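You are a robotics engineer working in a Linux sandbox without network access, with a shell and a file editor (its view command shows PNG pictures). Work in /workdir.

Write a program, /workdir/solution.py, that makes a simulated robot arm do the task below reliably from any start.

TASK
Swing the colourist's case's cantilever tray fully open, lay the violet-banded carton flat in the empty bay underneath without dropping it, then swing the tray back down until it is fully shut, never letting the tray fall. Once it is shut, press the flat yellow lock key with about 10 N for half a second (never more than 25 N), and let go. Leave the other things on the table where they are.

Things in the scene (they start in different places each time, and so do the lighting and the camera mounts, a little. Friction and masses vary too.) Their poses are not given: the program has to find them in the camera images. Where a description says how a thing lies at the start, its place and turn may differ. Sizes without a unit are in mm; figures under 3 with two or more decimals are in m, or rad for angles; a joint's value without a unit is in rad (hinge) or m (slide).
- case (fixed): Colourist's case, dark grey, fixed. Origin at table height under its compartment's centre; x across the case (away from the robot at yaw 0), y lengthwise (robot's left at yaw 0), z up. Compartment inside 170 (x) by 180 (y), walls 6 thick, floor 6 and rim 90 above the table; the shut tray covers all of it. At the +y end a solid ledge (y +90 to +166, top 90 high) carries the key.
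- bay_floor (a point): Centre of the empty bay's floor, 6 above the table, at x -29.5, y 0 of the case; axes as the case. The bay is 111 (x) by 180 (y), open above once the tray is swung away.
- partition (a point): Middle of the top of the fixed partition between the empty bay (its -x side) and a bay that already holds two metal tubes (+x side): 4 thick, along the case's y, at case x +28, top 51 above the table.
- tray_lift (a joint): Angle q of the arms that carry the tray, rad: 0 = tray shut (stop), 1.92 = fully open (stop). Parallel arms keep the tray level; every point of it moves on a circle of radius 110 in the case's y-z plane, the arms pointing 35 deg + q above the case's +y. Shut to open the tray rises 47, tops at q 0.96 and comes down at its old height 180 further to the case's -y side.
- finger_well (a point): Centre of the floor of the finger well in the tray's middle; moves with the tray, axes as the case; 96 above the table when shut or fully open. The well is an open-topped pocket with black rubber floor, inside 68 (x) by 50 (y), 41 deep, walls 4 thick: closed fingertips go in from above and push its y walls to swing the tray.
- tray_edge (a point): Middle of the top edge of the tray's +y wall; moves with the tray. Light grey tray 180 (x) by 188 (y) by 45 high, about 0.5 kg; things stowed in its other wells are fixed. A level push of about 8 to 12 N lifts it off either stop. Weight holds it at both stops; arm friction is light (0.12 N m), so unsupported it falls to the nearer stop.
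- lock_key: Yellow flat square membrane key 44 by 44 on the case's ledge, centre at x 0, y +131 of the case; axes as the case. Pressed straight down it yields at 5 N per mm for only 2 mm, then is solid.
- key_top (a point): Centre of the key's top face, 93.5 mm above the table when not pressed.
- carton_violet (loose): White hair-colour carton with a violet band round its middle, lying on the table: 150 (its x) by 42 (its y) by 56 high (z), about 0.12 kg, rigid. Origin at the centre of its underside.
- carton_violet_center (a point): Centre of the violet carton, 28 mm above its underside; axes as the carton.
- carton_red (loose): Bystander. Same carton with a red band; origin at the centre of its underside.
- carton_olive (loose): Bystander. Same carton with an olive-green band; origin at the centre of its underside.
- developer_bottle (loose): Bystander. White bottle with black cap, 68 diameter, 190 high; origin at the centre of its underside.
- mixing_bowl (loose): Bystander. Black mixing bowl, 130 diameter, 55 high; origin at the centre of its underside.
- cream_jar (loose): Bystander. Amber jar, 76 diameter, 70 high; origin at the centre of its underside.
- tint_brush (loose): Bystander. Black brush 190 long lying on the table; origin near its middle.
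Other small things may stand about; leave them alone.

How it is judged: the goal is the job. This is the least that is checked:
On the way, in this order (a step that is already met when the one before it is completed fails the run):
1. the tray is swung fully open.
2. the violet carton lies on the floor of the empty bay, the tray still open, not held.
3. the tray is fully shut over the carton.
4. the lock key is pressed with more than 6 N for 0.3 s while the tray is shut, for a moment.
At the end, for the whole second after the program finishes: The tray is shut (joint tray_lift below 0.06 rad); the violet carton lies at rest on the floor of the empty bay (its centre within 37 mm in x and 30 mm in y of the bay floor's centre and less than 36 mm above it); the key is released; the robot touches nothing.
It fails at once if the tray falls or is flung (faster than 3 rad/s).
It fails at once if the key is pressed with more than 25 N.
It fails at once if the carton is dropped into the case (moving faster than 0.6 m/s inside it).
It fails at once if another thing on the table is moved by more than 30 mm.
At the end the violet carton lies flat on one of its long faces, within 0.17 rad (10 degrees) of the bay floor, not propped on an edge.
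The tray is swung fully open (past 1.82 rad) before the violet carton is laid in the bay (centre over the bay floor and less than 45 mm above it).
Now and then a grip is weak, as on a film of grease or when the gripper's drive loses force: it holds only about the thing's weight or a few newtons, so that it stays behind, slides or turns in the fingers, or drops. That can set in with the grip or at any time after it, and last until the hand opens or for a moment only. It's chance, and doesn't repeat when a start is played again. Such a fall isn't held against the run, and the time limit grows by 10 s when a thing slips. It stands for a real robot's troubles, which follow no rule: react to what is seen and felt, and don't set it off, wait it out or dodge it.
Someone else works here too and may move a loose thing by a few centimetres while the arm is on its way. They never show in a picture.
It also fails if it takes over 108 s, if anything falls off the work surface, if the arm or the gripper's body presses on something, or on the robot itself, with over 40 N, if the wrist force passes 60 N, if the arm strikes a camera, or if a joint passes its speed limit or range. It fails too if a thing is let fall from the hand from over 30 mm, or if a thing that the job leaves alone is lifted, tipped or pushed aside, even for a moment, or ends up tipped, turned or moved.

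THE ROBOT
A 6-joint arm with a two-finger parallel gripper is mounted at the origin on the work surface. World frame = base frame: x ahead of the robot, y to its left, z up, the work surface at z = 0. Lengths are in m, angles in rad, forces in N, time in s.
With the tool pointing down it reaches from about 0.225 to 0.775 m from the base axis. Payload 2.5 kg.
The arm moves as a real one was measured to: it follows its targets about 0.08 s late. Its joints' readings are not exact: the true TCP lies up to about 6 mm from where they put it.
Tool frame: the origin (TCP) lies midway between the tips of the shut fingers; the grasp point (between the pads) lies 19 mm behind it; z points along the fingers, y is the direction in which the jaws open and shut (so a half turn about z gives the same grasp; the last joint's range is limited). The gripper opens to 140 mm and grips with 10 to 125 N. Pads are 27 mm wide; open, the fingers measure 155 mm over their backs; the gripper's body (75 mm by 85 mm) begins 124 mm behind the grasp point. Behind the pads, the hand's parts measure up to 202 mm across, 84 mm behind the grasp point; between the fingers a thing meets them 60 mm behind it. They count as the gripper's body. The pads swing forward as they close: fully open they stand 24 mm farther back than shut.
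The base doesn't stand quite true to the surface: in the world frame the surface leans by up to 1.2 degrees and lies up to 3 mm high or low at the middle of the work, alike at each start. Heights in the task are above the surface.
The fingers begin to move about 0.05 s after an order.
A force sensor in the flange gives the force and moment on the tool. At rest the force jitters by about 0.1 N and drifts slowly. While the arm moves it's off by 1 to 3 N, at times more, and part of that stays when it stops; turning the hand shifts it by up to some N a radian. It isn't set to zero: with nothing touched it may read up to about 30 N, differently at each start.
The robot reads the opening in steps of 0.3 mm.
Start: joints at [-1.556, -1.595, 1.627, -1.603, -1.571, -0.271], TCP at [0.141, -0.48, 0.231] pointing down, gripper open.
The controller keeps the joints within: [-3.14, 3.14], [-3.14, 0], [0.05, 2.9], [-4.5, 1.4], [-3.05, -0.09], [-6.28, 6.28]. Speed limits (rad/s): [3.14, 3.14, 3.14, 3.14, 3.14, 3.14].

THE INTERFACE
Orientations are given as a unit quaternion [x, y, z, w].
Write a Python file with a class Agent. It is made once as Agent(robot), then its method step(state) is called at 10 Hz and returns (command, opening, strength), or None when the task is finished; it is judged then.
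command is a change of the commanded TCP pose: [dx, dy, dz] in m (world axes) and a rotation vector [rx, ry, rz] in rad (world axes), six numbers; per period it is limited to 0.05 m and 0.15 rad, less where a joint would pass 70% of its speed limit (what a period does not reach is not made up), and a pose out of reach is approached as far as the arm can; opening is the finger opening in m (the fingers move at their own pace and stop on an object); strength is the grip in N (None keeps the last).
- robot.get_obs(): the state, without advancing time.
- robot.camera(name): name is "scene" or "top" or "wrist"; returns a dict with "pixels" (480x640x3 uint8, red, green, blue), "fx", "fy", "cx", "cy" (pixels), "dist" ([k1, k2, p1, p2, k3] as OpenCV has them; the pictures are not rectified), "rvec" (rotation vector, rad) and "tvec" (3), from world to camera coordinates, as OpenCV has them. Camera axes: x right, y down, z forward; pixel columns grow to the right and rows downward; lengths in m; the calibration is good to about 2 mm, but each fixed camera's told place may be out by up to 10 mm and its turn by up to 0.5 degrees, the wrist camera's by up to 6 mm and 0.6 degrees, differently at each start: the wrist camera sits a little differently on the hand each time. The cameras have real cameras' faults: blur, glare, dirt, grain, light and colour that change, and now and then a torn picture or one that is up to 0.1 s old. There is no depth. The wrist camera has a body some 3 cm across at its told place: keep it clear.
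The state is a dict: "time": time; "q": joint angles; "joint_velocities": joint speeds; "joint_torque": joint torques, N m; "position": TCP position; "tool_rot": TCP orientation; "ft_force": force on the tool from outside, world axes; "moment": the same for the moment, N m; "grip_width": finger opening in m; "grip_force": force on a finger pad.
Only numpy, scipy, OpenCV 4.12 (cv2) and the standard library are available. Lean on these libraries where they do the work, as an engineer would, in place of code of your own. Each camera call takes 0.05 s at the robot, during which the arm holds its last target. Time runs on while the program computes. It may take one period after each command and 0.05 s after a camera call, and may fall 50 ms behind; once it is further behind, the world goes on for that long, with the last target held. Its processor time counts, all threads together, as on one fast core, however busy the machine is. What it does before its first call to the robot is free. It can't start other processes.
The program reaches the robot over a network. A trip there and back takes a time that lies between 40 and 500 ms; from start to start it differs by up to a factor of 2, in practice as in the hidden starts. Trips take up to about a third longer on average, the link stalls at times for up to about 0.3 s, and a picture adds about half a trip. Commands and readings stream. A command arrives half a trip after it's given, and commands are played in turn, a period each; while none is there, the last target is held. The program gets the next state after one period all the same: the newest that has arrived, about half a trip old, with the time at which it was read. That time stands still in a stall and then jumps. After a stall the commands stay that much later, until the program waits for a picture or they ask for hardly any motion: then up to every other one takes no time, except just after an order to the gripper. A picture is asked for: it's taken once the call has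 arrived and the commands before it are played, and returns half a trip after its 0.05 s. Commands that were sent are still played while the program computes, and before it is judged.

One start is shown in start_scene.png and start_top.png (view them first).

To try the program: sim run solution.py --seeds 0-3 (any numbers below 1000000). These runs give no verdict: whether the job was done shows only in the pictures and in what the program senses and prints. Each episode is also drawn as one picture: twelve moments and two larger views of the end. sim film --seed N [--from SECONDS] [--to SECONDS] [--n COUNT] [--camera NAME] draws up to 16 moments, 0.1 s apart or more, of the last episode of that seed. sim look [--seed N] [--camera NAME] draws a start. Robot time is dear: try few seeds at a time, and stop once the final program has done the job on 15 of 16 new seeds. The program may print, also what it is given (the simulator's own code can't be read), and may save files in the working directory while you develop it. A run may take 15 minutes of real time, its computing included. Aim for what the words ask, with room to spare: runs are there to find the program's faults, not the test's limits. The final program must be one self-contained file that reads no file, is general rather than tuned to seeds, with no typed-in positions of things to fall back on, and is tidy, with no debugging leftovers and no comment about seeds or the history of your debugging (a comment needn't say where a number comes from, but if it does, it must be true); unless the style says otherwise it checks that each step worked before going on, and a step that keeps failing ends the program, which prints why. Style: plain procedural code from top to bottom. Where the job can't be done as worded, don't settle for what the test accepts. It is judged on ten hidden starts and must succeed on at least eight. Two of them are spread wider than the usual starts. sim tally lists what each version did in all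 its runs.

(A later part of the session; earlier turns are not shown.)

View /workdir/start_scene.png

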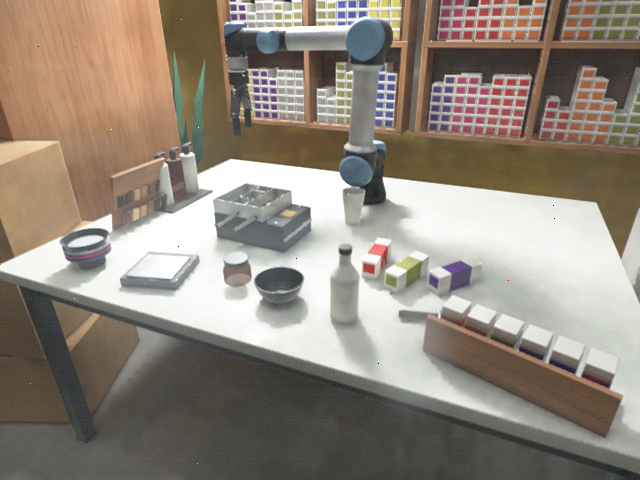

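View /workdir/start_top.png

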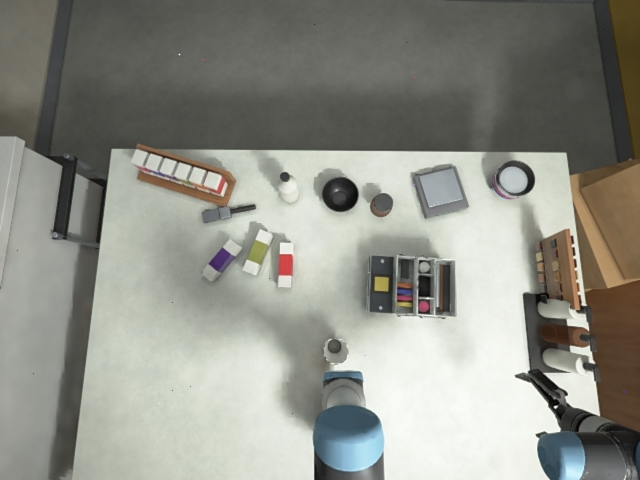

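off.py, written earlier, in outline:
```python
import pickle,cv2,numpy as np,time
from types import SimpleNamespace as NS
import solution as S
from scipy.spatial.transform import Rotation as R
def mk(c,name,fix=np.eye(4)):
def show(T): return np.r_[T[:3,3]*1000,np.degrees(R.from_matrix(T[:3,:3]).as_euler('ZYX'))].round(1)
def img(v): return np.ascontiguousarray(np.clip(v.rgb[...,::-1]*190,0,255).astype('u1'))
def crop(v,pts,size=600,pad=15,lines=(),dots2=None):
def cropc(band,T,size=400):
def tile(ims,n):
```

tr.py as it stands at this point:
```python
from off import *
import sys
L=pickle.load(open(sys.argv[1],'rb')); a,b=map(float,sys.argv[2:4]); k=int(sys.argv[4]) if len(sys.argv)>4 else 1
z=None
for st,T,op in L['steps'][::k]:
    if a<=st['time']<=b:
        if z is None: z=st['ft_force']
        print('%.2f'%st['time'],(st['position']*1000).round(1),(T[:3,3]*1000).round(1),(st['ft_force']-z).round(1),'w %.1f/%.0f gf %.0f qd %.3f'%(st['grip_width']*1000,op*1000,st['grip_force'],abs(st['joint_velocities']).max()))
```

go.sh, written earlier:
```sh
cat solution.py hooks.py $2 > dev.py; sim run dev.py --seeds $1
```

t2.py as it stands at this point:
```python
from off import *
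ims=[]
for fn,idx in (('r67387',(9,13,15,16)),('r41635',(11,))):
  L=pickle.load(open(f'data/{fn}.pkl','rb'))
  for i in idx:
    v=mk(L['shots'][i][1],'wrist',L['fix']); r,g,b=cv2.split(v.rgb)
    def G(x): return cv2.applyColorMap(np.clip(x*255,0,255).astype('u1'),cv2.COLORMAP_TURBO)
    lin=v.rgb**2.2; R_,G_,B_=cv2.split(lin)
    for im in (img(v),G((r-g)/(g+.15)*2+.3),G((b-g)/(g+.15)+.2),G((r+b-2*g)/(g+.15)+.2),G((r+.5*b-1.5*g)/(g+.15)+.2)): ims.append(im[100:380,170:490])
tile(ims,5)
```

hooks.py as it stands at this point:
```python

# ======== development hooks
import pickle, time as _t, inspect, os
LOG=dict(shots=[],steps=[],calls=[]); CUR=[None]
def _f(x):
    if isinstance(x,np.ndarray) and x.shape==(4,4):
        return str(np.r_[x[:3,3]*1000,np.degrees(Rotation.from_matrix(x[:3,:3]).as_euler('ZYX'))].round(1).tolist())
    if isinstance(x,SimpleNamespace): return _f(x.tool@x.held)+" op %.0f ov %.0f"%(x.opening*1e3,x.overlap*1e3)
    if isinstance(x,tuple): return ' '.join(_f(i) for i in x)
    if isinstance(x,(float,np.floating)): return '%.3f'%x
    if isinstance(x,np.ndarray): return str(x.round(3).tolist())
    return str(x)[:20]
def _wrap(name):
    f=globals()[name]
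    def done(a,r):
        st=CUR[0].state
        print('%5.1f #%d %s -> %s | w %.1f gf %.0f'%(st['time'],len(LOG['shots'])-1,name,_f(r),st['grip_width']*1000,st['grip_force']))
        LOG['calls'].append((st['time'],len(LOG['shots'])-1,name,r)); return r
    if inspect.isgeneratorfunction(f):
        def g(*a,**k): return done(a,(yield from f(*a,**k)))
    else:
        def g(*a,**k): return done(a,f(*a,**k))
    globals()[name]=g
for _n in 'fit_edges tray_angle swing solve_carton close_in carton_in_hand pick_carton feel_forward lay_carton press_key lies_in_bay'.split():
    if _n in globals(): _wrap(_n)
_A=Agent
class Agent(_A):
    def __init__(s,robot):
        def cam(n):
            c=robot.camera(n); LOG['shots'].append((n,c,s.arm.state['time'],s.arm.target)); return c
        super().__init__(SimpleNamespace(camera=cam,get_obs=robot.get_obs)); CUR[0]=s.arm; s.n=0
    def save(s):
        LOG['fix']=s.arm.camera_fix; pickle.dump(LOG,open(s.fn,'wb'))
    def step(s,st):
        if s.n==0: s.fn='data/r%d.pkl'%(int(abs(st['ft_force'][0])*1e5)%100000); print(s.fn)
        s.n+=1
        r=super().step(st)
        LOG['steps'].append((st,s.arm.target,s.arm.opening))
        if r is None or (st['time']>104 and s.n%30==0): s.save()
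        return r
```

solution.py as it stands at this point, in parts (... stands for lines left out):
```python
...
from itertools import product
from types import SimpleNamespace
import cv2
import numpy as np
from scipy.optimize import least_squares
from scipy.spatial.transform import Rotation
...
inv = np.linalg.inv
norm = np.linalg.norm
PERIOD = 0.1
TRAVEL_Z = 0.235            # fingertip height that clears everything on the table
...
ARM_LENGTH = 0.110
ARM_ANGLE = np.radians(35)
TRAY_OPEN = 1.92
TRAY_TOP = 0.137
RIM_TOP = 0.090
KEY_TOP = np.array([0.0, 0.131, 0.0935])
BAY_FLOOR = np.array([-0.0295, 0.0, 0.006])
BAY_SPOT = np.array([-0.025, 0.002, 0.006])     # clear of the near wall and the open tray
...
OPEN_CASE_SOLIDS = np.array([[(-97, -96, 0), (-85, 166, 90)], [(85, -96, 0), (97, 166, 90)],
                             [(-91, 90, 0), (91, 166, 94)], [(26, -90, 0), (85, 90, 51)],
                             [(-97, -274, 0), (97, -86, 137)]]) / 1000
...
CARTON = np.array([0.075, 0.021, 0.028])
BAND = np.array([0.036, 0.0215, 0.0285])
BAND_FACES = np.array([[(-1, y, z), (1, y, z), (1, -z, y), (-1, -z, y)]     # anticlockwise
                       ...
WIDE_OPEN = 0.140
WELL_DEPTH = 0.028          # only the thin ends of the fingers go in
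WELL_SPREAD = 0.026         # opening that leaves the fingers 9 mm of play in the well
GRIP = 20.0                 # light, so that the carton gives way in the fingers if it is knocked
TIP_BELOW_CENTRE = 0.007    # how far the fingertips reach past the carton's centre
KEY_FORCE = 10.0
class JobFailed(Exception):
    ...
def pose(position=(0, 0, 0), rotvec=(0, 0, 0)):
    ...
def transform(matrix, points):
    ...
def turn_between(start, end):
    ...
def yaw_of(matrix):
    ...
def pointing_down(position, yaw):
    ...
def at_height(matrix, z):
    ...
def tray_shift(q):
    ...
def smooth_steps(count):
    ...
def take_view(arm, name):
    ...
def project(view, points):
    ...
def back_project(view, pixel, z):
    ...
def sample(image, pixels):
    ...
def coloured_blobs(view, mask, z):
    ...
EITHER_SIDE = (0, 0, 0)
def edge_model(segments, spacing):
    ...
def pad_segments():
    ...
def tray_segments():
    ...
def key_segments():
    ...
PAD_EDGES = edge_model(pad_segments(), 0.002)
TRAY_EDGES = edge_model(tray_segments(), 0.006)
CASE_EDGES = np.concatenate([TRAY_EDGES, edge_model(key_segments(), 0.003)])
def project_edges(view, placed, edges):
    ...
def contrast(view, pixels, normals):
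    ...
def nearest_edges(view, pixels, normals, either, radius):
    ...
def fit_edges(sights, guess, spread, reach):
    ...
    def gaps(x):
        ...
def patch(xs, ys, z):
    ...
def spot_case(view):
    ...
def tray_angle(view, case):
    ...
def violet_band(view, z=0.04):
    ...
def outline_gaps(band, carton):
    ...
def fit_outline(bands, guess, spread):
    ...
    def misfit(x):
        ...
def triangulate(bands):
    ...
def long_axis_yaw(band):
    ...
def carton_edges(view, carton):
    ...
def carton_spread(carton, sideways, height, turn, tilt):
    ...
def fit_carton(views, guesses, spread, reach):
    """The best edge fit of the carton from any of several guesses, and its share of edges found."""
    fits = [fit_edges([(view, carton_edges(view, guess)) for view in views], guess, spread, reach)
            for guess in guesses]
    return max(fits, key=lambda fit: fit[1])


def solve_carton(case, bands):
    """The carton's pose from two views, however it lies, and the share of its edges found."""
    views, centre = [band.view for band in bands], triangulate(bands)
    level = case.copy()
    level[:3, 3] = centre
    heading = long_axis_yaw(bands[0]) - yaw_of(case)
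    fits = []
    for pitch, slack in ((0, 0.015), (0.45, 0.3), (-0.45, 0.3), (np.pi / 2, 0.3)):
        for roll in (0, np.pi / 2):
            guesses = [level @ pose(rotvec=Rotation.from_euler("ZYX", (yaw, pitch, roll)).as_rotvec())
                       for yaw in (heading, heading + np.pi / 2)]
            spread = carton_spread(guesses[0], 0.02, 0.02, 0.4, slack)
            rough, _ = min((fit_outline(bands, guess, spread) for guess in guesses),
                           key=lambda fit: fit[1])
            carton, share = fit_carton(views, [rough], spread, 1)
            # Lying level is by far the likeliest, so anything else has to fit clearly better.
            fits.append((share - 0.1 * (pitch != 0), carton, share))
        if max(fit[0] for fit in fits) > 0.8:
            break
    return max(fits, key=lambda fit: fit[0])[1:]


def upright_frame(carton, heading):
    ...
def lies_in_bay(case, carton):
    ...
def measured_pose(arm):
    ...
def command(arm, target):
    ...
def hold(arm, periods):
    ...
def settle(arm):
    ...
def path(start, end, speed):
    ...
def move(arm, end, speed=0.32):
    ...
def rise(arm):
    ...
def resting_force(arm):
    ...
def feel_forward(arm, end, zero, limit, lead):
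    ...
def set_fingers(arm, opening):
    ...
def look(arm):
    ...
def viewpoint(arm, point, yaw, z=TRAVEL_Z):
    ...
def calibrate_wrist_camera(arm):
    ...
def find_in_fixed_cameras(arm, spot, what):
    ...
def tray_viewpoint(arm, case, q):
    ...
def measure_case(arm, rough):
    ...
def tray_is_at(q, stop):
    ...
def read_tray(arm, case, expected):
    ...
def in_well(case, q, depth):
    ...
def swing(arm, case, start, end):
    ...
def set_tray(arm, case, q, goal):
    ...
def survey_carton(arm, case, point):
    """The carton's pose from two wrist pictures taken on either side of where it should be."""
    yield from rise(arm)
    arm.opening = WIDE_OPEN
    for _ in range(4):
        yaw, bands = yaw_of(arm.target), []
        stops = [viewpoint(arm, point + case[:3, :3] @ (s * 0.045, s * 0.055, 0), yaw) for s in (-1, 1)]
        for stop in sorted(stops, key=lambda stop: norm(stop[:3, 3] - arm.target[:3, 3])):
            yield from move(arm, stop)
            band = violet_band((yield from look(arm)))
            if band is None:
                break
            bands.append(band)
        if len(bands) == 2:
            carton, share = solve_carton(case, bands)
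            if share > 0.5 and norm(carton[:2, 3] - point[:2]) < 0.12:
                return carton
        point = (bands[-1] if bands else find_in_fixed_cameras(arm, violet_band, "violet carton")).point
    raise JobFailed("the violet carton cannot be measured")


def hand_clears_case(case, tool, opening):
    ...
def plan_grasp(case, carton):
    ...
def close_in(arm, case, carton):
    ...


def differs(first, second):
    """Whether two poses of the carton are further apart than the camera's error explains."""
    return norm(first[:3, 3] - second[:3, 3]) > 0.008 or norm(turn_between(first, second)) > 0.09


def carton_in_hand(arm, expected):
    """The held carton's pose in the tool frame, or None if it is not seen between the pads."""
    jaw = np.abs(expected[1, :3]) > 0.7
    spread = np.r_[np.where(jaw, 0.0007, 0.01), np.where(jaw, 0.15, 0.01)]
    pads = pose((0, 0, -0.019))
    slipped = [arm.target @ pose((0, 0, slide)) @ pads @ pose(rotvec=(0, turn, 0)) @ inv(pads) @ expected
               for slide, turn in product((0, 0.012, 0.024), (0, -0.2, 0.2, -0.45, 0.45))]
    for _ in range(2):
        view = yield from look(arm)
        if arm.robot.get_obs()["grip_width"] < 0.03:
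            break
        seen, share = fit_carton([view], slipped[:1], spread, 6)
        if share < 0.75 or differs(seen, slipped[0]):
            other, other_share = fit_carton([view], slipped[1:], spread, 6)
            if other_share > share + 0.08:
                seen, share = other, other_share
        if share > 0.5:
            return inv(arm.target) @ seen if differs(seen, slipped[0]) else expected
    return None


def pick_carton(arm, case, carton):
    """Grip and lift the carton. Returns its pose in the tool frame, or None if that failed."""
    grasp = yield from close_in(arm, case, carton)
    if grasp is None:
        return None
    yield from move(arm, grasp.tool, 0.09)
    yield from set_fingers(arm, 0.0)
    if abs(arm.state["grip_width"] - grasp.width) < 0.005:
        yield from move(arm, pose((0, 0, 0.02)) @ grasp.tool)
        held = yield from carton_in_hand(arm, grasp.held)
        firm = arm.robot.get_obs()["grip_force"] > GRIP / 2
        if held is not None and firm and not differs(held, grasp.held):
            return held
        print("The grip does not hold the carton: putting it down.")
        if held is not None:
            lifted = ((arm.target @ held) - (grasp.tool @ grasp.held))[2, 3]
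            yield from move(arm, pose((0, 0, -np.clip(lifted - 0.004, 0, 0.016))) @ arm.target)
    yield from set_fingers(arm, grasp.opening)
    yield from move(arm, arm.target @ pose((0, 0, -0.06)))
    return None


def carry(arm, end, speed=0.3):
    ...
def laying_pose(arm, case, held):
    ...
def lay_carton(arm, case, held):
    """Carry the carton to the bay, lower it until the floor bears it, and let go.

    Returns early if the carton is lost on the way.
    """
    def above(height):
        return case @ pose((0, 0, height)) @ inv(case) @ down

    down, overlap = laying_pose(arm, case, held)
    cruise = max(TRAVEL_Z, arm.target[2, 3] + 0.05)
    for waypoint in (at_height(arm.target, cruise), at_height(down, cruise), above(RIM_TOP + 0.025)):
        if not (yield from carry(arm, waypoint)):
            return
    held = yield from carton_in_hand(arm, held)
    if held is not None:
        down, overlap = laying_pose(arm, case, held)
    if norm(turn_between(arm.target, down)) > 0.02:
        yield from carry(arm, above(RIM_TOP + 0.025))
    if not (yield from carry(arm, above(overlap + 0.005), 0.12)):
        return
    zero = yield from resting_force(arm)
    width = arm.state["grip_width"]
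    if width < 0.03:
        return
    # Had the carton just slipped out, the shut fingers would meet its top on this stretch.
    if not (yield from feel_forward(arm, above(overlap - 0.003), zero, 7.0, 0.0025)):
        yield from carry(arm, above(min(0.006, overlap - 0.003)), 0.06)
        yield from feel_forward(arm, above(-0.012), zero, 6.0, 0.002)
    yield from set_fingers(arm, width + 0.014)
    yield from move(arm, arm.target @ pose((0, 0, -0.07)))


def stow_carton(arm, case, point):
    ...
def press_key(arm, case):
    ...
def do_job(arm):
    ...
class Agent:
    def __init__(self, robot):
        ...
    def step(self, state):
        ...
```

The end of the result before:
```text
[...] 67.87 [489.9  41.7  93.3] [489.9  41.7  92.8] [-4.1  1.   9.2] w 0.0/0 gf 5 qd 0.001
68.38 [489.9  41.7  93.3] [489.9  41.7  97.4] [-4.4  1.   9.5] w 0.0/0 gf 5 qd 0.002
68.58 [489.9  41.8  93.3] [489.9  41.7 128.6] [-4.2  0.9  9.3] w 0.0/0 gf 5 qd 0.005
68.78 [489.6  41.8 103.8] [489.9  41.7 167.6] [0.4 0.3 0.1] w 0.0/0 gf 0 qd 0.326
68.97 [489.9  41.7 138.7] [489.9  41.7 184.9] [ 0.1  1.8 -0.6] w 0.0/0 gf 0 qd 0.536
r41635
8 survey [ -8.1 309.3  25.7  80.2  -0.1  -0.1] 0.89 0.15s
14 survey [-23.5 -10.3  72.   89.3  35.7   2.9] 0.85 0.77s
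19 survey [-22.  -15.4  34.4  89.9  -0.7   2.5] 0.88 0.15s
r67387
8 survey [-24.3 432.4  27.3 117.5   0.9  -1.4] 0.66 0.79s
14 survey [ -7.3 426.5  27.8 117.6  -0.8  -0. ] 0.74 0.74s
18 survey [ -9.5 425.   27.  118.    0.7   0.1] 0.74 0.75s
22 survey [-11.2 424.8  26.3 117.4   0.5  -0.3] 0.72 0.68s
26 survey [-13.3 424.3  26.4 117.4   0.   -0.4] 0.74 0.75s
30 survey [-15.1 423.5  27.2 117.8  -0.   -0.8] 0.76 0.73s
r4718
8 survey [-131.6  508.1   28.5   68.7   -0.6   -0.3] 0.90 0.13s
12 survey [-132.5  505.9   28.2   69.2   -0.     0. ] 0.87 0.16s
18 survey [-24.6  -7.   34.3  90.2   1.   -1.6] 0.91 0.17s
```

```bash
cd /workdir; sed -i 's/above(min(0.006, overlap - 0.003))/above(min(0.008, overlap - 0.003))/' solution.py
sed -i "s/'fit_edges tray_angle/'measure_case tray_angle/; s/'measure_case tray_angle swing/'measure_case tray_angle/" hooks.py
cat > v.py <<'E'
from off import *
import sys
ims=[]
for fn in sys.argv[1:]:
  L=pickle.load(open(f'data/{fn}.pkl','rb'))
  def V(i): return mk(L['shots'][i][1],L['shots'][i][0],L['fix'])
  for t,i,n,r in L['calls']:
    if n=='solve_carton': ims+=[crope(V(j),r[0],250) for j in (i-1,i)]
    if n=='close_in': ims.append(crope(V(i),r.tool@r.held,250) if r is not None else cv2.resize(img(V(i))[50:450,120:520],(250,250)))
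    if n=='carton_in_hand': ims.append(crope(V(i),L['shots'][i][3]@r,250) if r is not None else cv2.resize(img(V(i))[50:450,120:520],(250,250)))
tile(ims,7)
E
bash go.sh 2; bash go.sh 4-7
```

```text
seed 2: ran (46.19 s, 1.18 s of it while the program computed)
  peaks (forces smoothed over 0.04 s; joint_speed as a share of its limit): {'wrist_N': 35.15, 'joint_speed': 0.33}; upsets: ['carton_violet was moved 19 mm at 22.3 s']
  printed:
    data/r67387.pkl
      4.0 #4 measure_case -> [524.3, -83.4, -0.8, -8.3, -0.6, 1.3] | w 140.1 gf 0
      7.2 #5 feel_forward -> False | w 0.0 gf 0
     15.2 #6 tray_angle -> 1.960 | w 140.1 gf 0
     19.8 #8 solve_carton -> [562.9, 347.8, 36.8, 108.7, -0.6, -3.1] 0.723 | w 140.1 gf 0
     23.9 #10 close_in -> [577.1, 337.8, 33.0, 108.9, -0.6, -1.1] op 62 ov 35 | w 62.0 gf 0
     26.2 #11 carton_in_hand -> [-0.0, -0.0, -7.0, 180.0, 0.0, 180.0] | w 41.4 gf 22
     26.2 #11 pick_carton -> [-0.0, -0.0, -7.0, 180.0, 0.0, 180.0] | w 41.4 gf 22
     30.8 #12 carton_in_hand -> [-0.0, -0.0, -7.0, 180.0, 0.0, 180.0] | w 41.4 gf 22
     33.6 #13 feel_forward -> False | w 41.4 gf 22
     36.1 #13 feel_forward -> True | w 41.4 gf 24
     37.0 #13 lay_carton -> None | w 55.3 gf 0
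     41.3 #17 solve_carton -> [498.5, -74.3, 59.6, 124.8, 0.1, 0.0] 0.194 | w 140.1 gf 0
     44.2 #19 solve_carton -> [488.3, -77.7, 52.7, 81.7, -0.7, 50.2] 0.529 | w 140.1 gf 0
     44.2 #19 lies_in_bay -> False | w 140.1 gf 0
    The carton is not in the bay yet: trying again.
    Stopped: the violet carton lies where the fingers cannot get round it.
seed 2 drawn, picture: /workdir/pics/film_8_2.png
1 run
seed 4: ran (8.48 s)
  peaks (forces smoothed over 0.04 s; joint_speed as a share of its limit): {'wrist_N': 0.61, 'joint_speed': 0.23}
  printed:
    data/r23569.pkl
    Stopped: the case cannot be measured.
seed 5: ran (62.34 s, 0.15 s of it while the program computed)
  peaks (forces smoothed over 0.04 s; joint_speed as a share of its limit): {'wrist_N': 38.73, 'joint_speed': 0.39}
  printed:
    data/r71613.pkl
      4.5 #4 measure_case -> [520.2, -5.4, 0.6, -4.2, -1.0, 1.4] | w 140.1 gf 0
      8.0 #5 feel_forward -> False | w 0.0 gf 0
     16.0 #6 tray_angle -> 1.970 | w 140.1 gf 0
     20.6 #8 solve_carton -> [436.4, 397.0, 34.0, 84.0, -1.7, -1.0] 0.806 | w 140.1 gf 0
     24.3 #9 close_in -> [435.9, 393.6, 34.3, 84.3, -1.7, -1.0] op 60 ov 35 | w 60.0 gf 0
     26.6 #10 carton_in_hand -> [0.0, 0.0, -7.0, -0.0, 0.0, 180.0] | w 41.4 gf 20
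     26.6 #10 pick_carton -> [0.0, 0.0, -7.0, -0.0, 0.0, 180.0] | w 41.4 gf 20
     31.0 #11 carton_in_hand -> [0.0, 0.0, -7.0, -0.0, 0.0, 180.0] | w 41.4 gf 20
     34.1 #12 feel_forward -> False | w 41.4 gf 20
     36.5 #12 feel_forward -> True | w 41.4 gf 22
     37.4 #12 lay_carton -> None | w 55.3 gf 0
     40.6 #14 solve_carton -> [494.7, -2.6, 35.1, 86.0, -1.3, 0.3] 0.895 | w 140.1 gf 0
     40.6 #14 lies_in_bay -> True | w 140.1 gf 0
     45.4 #15 feel_forward -> False | w 0.0 gf 0
     53.4 #16 tray_angle -> -0.000 | w 140.1 gf 0
     58.1 #17 feel_forward -> True | w 0.0 gf 1
     60.3 #19 press_key -> None | w 0.0 gf 0
    Done: the carton is in the bay, the tray is shut and the key has been pressed.
seed 6: ran (61.41 s, 0.48 s of it while the program computed)
  peaks (forces smoothed over 0.04 s; joint_speed as a share of its limit): {'wrist_N': 24.0, 'joint_speed': 0.49}
  printed:
    data/r66753.pkl
      4.8 #4 measure_case -> [653.0, -11.7, 1.8, -2.4, -1.1, 1.6] | w 140.1 gf 0
      8.3 #5 feel_forward -> False | w 0.0 gf 0
     16.3 #6 tray_angle -> 1.960 | w 140.1 gf 0
     20.4 #8 solve_carton -> [529.1, 278.3, 32.6, 103.7, -0.9, -1.3] 0.912 | w 140.1 gf 0
     23.7 #9 close_in -> [528.2, 276.2, 33.2, 103.5, -1.0, -1.4] op 60 ov 35 | w 60.0 gf 0
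     26.0 #10 carton_in_hand -> [0.0, 0.0, -7.0, 180.0, 0.0, 180.0] | w 41.4 gf 20
     26.0 #10 pick_carton -> [0.0, 0.0, -7.0, 180.0, 0.0, 180.0] | w 41.4 gf 20
     29.8 #11 carton_in_hand -> [0.0, 0.0, -7.0, 180.0, 0.0, 180.0] | w 41.4 gf 20
     32.9 #12 feel_forward -> False | w 41.4 gf 20
     35.2 #12 feel_forward -> True | w 41.4 gf 21
     36.1 #12 lay_carton -> None | w 55.3 gf 0
     39.2 #14 solve_carton -> [629.3, -8.6, 36.7, 87.5, -1.8, 2.2] 0.748 | w 140.1 gf 0
     39.2 #14 lies_in_bay -> True | w 140.1 gf 0
     44.5 #15 feel_forward -> False | w 0.0 gf 0
     52.5 #16 tray_angle -> -0.000 | w 140.1 gf 0
     57.2 #17 feel_forward -> True | w 0.0 gf 2
     59.4 #19 press_key -> None | w 0.0 gf 0
    Done: the carton is in the bay, the tray is shut and the key has been pressed.
seed 7: ran (58.95 s, 0.12 s of it while the program computed)
  peaks (forces smoothed over 0.04 s; joint_speed as a share of its limit): {'wrist_N': 28.75, 'joint_speed': 0.5}
  printed:
    data/r76848.pkl
      3.8 #4 measure_case -> [519.2, -154.6, -2.8, -4.2, -0.9, 1.0] | w 140.1 gf 0
      7.2 #5 feel_forward -> False | w 0.0 gf 0
     15.2 #6 tray_angle -> 1.950 | w 140.1 gf 0
     19.9 #8 solve_carton -> [419.2, 240.3, 31.8, 155.6, 0.8, -1.5] 0.816 | w 140.1 gf 0
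     22.0 #9 close_in -> [418.3, 238.6, 31.9, 155.4, 0.8, -1.3] op 60 ov 35 | w 60.0 gf 0
     24.3 #10 carton_in_hand -> [-0.0, 0.0, -7.0, 180.0, 0.0, 180.0] | w 41.4 gf 21
     24.3 #10 pick_carton -> [-0.0, 0.0, -7.0, 180.0, 0.0, 180.0] | w 41.4 gf 21
     28.6 #11 carton_in_hand -> [-0.0, 0.0, -7.0, 180.0, 0.0, 180.0] | w 41.4 gf 21
     31.7 #12 feel_forward -> False | w 41.4 gf 21
     33.7 #12 feel_forward -> True | w 41.4 gf 21
     34.6 #12 lay_carton -> None | w 55.3 gf 0
     37.7 #14 solve_carton -> [497.3, -150.6, 32.4, 85.9, -0.7, -2.2] 0.919 | w 140.1 gf 0
     37.7 #14 lies_in_bay -> True | w 140.1 gf 0
     42.5 #15 feel_forward -> False | w 0.0 gf 0
     50.5 #16 tray_angle -> -0.000 | w 140.1 gf 0
     54.8 #17 feel_forward -> True | w 0.0 gf 2
     56.9 #19 press_key -> None | w 0.0 gf 0
    Done: the carton is in the bay, the tray is shut and the key has been pressed.
seed 4 drawn, picture: /workdir/pics/film_12_4.png
seed 5 drawn, picture: /workdir/pics/film_12_5.png
seed 6 drawn, picture: /workdir/pics/film_12_6.png
seed 7 drawn, picture: /workdir/pics/film_12_7.png
4 run
```

```bash
cd /workdir; python3 tr.py data/r71613.pkl 35.3 37 1; cat > t2.py <<'E'
from off import *
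ims=[]
for fn,idx in (('r67387',(14,15,16,17)),('r23569',(3,4))):
  L=pickle.load(open(f'data/{fn}.pkl','rb'))
  for i in idx:
    v=mk(L['shots'][i][1],'wrist',L['fix']); im=img(v); b=S.violet_band(v)
    if b is not None:
        for p in b.outline: im[int(p[1]),int(p[0])]=(0,255,255)
    ims.append(im)
    if fn=='r23569':
        g=S.spot_case(v); print(g if g is None else show(g))
        if g is not None:
            T,sh=S.fit_edges([(v,S.CASE_EDGES)],g,np.array([0.01, 0.01, 0.01, 0.01, 0.01, 0.06]),6);print(show(T),sh)
tile(ims,3)
E
python3 t2.py
```

View /workdir/m.png

```text
35.38 [494.6  -2.3  34. ] [494.7  -2.3  32. ] [0. 0. 0.] w 41.4/0 gf 20 qd 0.020
35.48 [494.6  -2.3  33.3] [494.7  -2.3  31.3] [ 0.8 -0.1  0.2] w 41.4/0 gf 20 qd 0.019
35.58 [494.6  -2.3  32.7] [494.8  -2.3  30.7] [-0.1 -0.2  0.6] w 41.4/0 gf 20 qd 0.016
35.67 [494.6  -2.2  32.1] [494.8  -2.2  30.1] [ 0.5 -0.4  0.3] w 41.4/0 gf 20 qd 0.019
35.77 [494.6  -2.3  31.4] [494.8  -2.2  29.4] [ 0.1 -0.1  0.2] w 41.4/0 gf 20 qd 0.018
35.88 [494.7  -2.2  30.8] [494.8  -2.2  28.8] [ 0.3  0.  -0. ] w 41.4/0 gf 20 qd 0.017
35.98 [494.7  -2.2  30.2] [494.8  -2.2  28.2] [0.6 0.2 0.3] w 41.4/0 gf 20 qd 0.018
36.08 [494.7  -2.2  29.6] [494.8  -2.2  27.6] [ 1.1  0.4 -0.2] w 41.4/0 gf 20 qd 0.018
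36.17 [494.7  -2.2  28.9] [494.8  -2.2  26.9] [1.1 0.5 0. ] w 41.4/0 gf 20 qd 0.017
36.27 [494.7  -2.2  28.3] [494.8  -2.2  26.3] [ 0.8  0.7 -0.1] w 41.4/0 gf 20 qd 0.017
36.38 [494.7  -2.1  27.7] [494.9  -2.1  25.7] [0.4 0.9 2.6] w 41.4/0 gf 21 qd 0.017
36.48 [494.8  -2.1  27.4] [494.9  -2.1  25.7] [-6.6  2.7 17.4] w 41.4/55 gf 22 qd 0.008
36.58 [494.8  -2.1  27.3] [494.9  -2.1  25.7] [-13.7   3.3  30.7] w 41.4/55 gf 23 qd 0.005
36.67 [494.9  -2.1  27.1] [494.9  -2.1  25.7] [-18.5   3.7  37. ] w 41.4/55 gf 24 qd 0.032
36.77 [494.9  -2.1  26. ] [494.8  -2.2  30.4] [ 0.5 -0.5  1.3] w 55.3/55 gf 0 qd 0.010
36.88 [494.8  -2.1  25.7] [494.5  -2.5  43.2] [ 0.2 -0.6  1. ] w 55.3/55 gf 0 qd 0.001
36.98 [494.8  -2.1  25.7] [494.2  -2.9  60.7] [ 0.3 -0.4  0.3] w 55.3/55 gf 0 qd 0.030
[ 545.4 -139.3    0.   -16.     0.     0. ]
[ 548.1 -137.4    1.5  -14.5   -0.1    4.5] 0.31226765799256506
[ 545.3 -139.3    0.   -16.     0.     0. ]
[ 545.4 -146.9    0.5  -15.    -0.3    0.3] 0.26022304832713755
```

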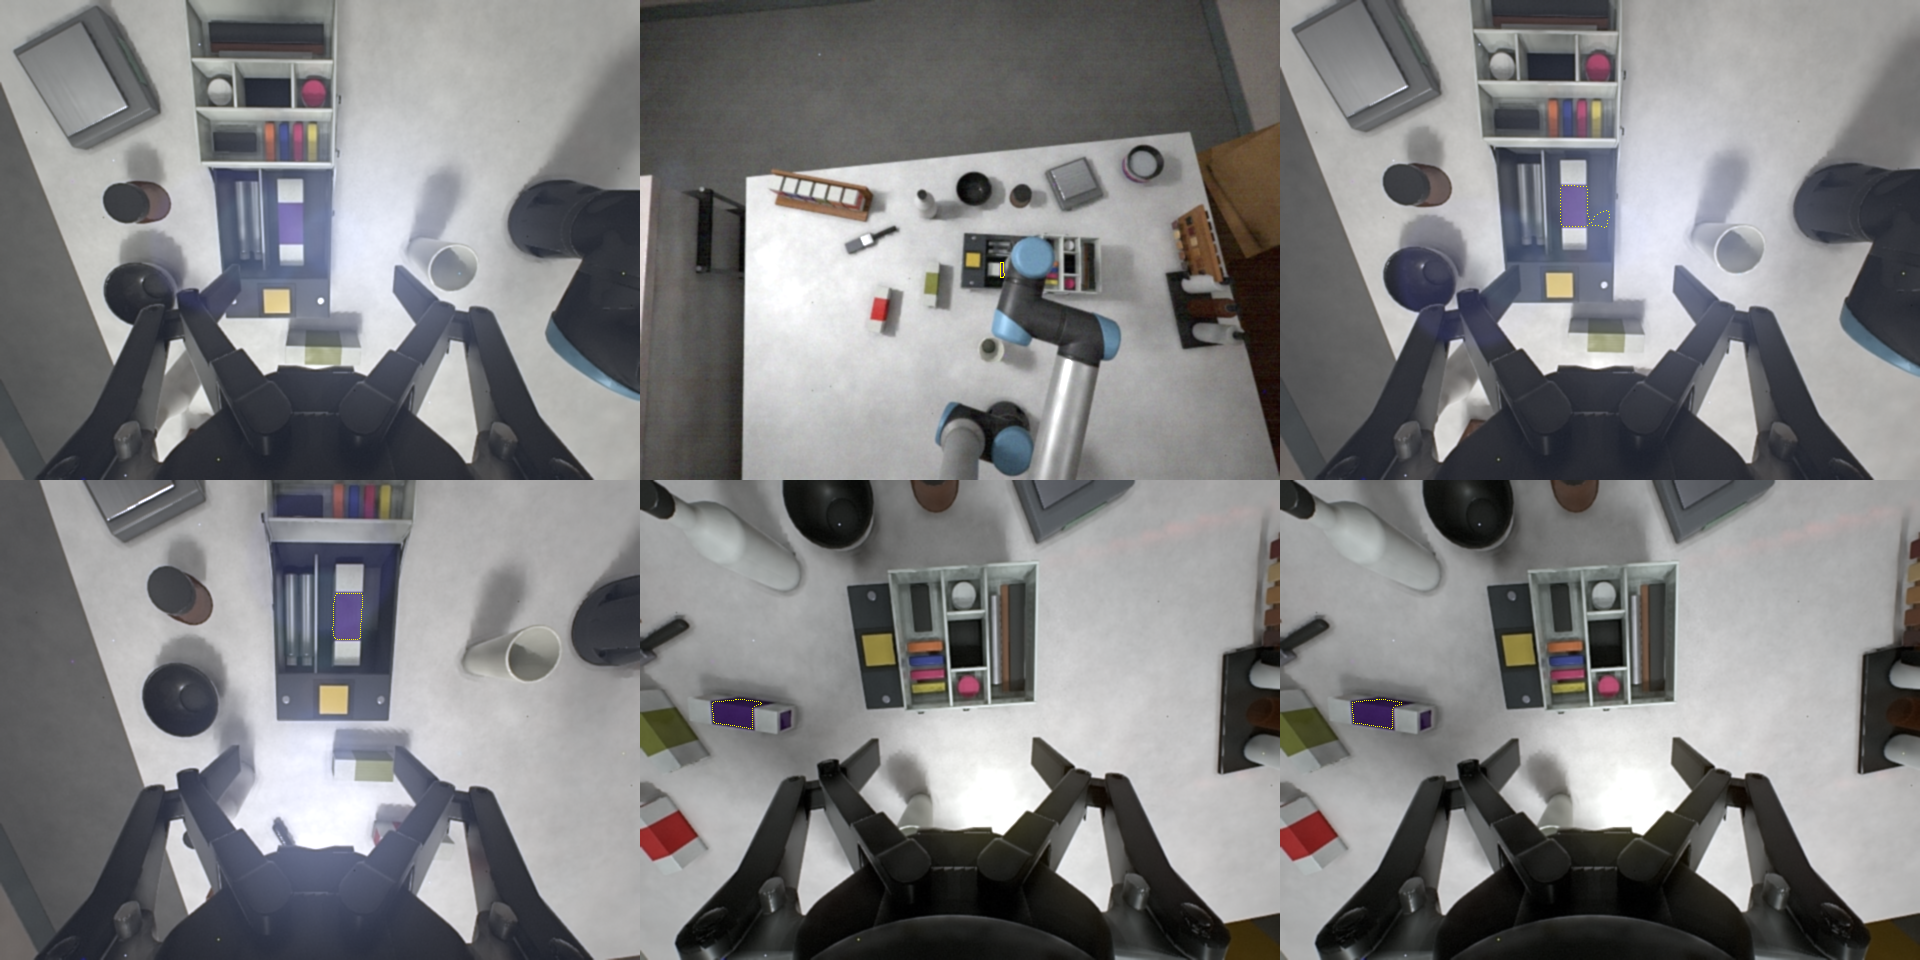

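```bash
cd /workdir; cat > t2.py <<'E'
from off import *
ims=[]
L=pickle.load(open('data/r23569.pkl','rb'));print(show(L['fix']),{k:v for k,v in L['shots'][3][1].items() if k!='pixels'})
v=mk(L['shots'][0][1],'wrist',L['fix']);ims.append(crop(v,S.project(v,S.transform(L['shots'][0][3],S.PAD_EDGES[:,0]))))
v=mk(L['shots'][3][1],'wrist',L['fix']);g=S.spot_case(v)
ims.append(crop(v,S.project(v,S.transform(g,S.CASE_EDGES[:,0]))))
for d in (-4,-2,0,2,4,6):
  T,sh=S.fit_edges([(v,S.CASE_EDGES)],g@S.pose(S.KEY_TOP,(0,0,np.radians(d)))@S.pose(-S.KEY_TOP),np.array([0.01, 0.01, 0.01, 0.01, 0.01, 0.06]),6);print(d,show(T),sh)
ims.append(crop(v,S.project(v,S.transform(T,S.CASE_EDGES[:,0]))))
tile(ims,3)
print(show(S.spot_case(mk(L['shots'][1][1],'top'))))
for fn in ('r71613','r66753','r76848','r67387'):
  L=pickle.load(open(f'data/{fn}.pkl','rb')); case=L['calls'][0][3]
  ts=[c[0] for c in L['calls'] if c[2]=='feel_forward' and c[3]]
  print(fn,[S.transform(np.linalg.inv(case),[s for s in L['steps'] if s[0]['time']>=t][0][0]['position'])*1000 for t in ts], show(L['fix']))
E
python3 t2.py
```

View /workdir/m.png

```text
[ 0.6 -1.7  4.9 -0.3  0.   0.1] {'fx': 233.44448105436572, 'fy': 233.00164744645798, 'cx': 316.55831960461285, 'cy': 242.27561779242174, 'dist': array([0., 0., 0., 0., 0.]), 'rvec': array([-1.8775,  2.3197,  0.2666]), 'tvec': array([-0.011 ,  0.4256,  0.5712])}
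-4 [ 559.  -146.     7.   -16.9  -11.4   -0.3] 0.27137546468401486
-2 [ 568.5 -146.4    5.6  -14.8  -13.8    1.2] 0.2862453531598513
0 [ 548.1 -137.4    1.5  -14.5   -0.1    4.5] 0.31226765799256506
2 [ 570.2 -142.7   -2.   -10.1   -7.5    1.3] 0.49070631970260226
4 [ 562.2 -141.7   -1.1   -8.7   -0.7    1.3] 0.9851301115241635
6 [ 562.2 -141.8   -1.1   -8.7   -0.7    1.3] 0.9851301115241635
[ 542.  -141.4   -0.   -12.     0.     0. ]
r71613 [array([-25.0064,   2.1051,  27.2508]), array([  0.0025, 130.9805,  92.7774])] [ 1.6 -4.2  2.   0.2  0.2  0.1]
r66753 [array([-24.9035,   2.2917,  27.3017]), array([  0.0375, 130.9841,  92.3445])] [ 2.   1.7 -3.5 -0.3  0.  -0. ]
r76848 [array([-25.0551,   2.1869,  28.9862]), array([  0.0585, 131.0222,  94.4079])] [-0.8  1.  -0.7 -0.2  0.  -0.1]
r67387 [array([-24.8919,   2.2432,  25.2152])] [1.7 4.3 2.7 0.3 0.1 0. ]
```

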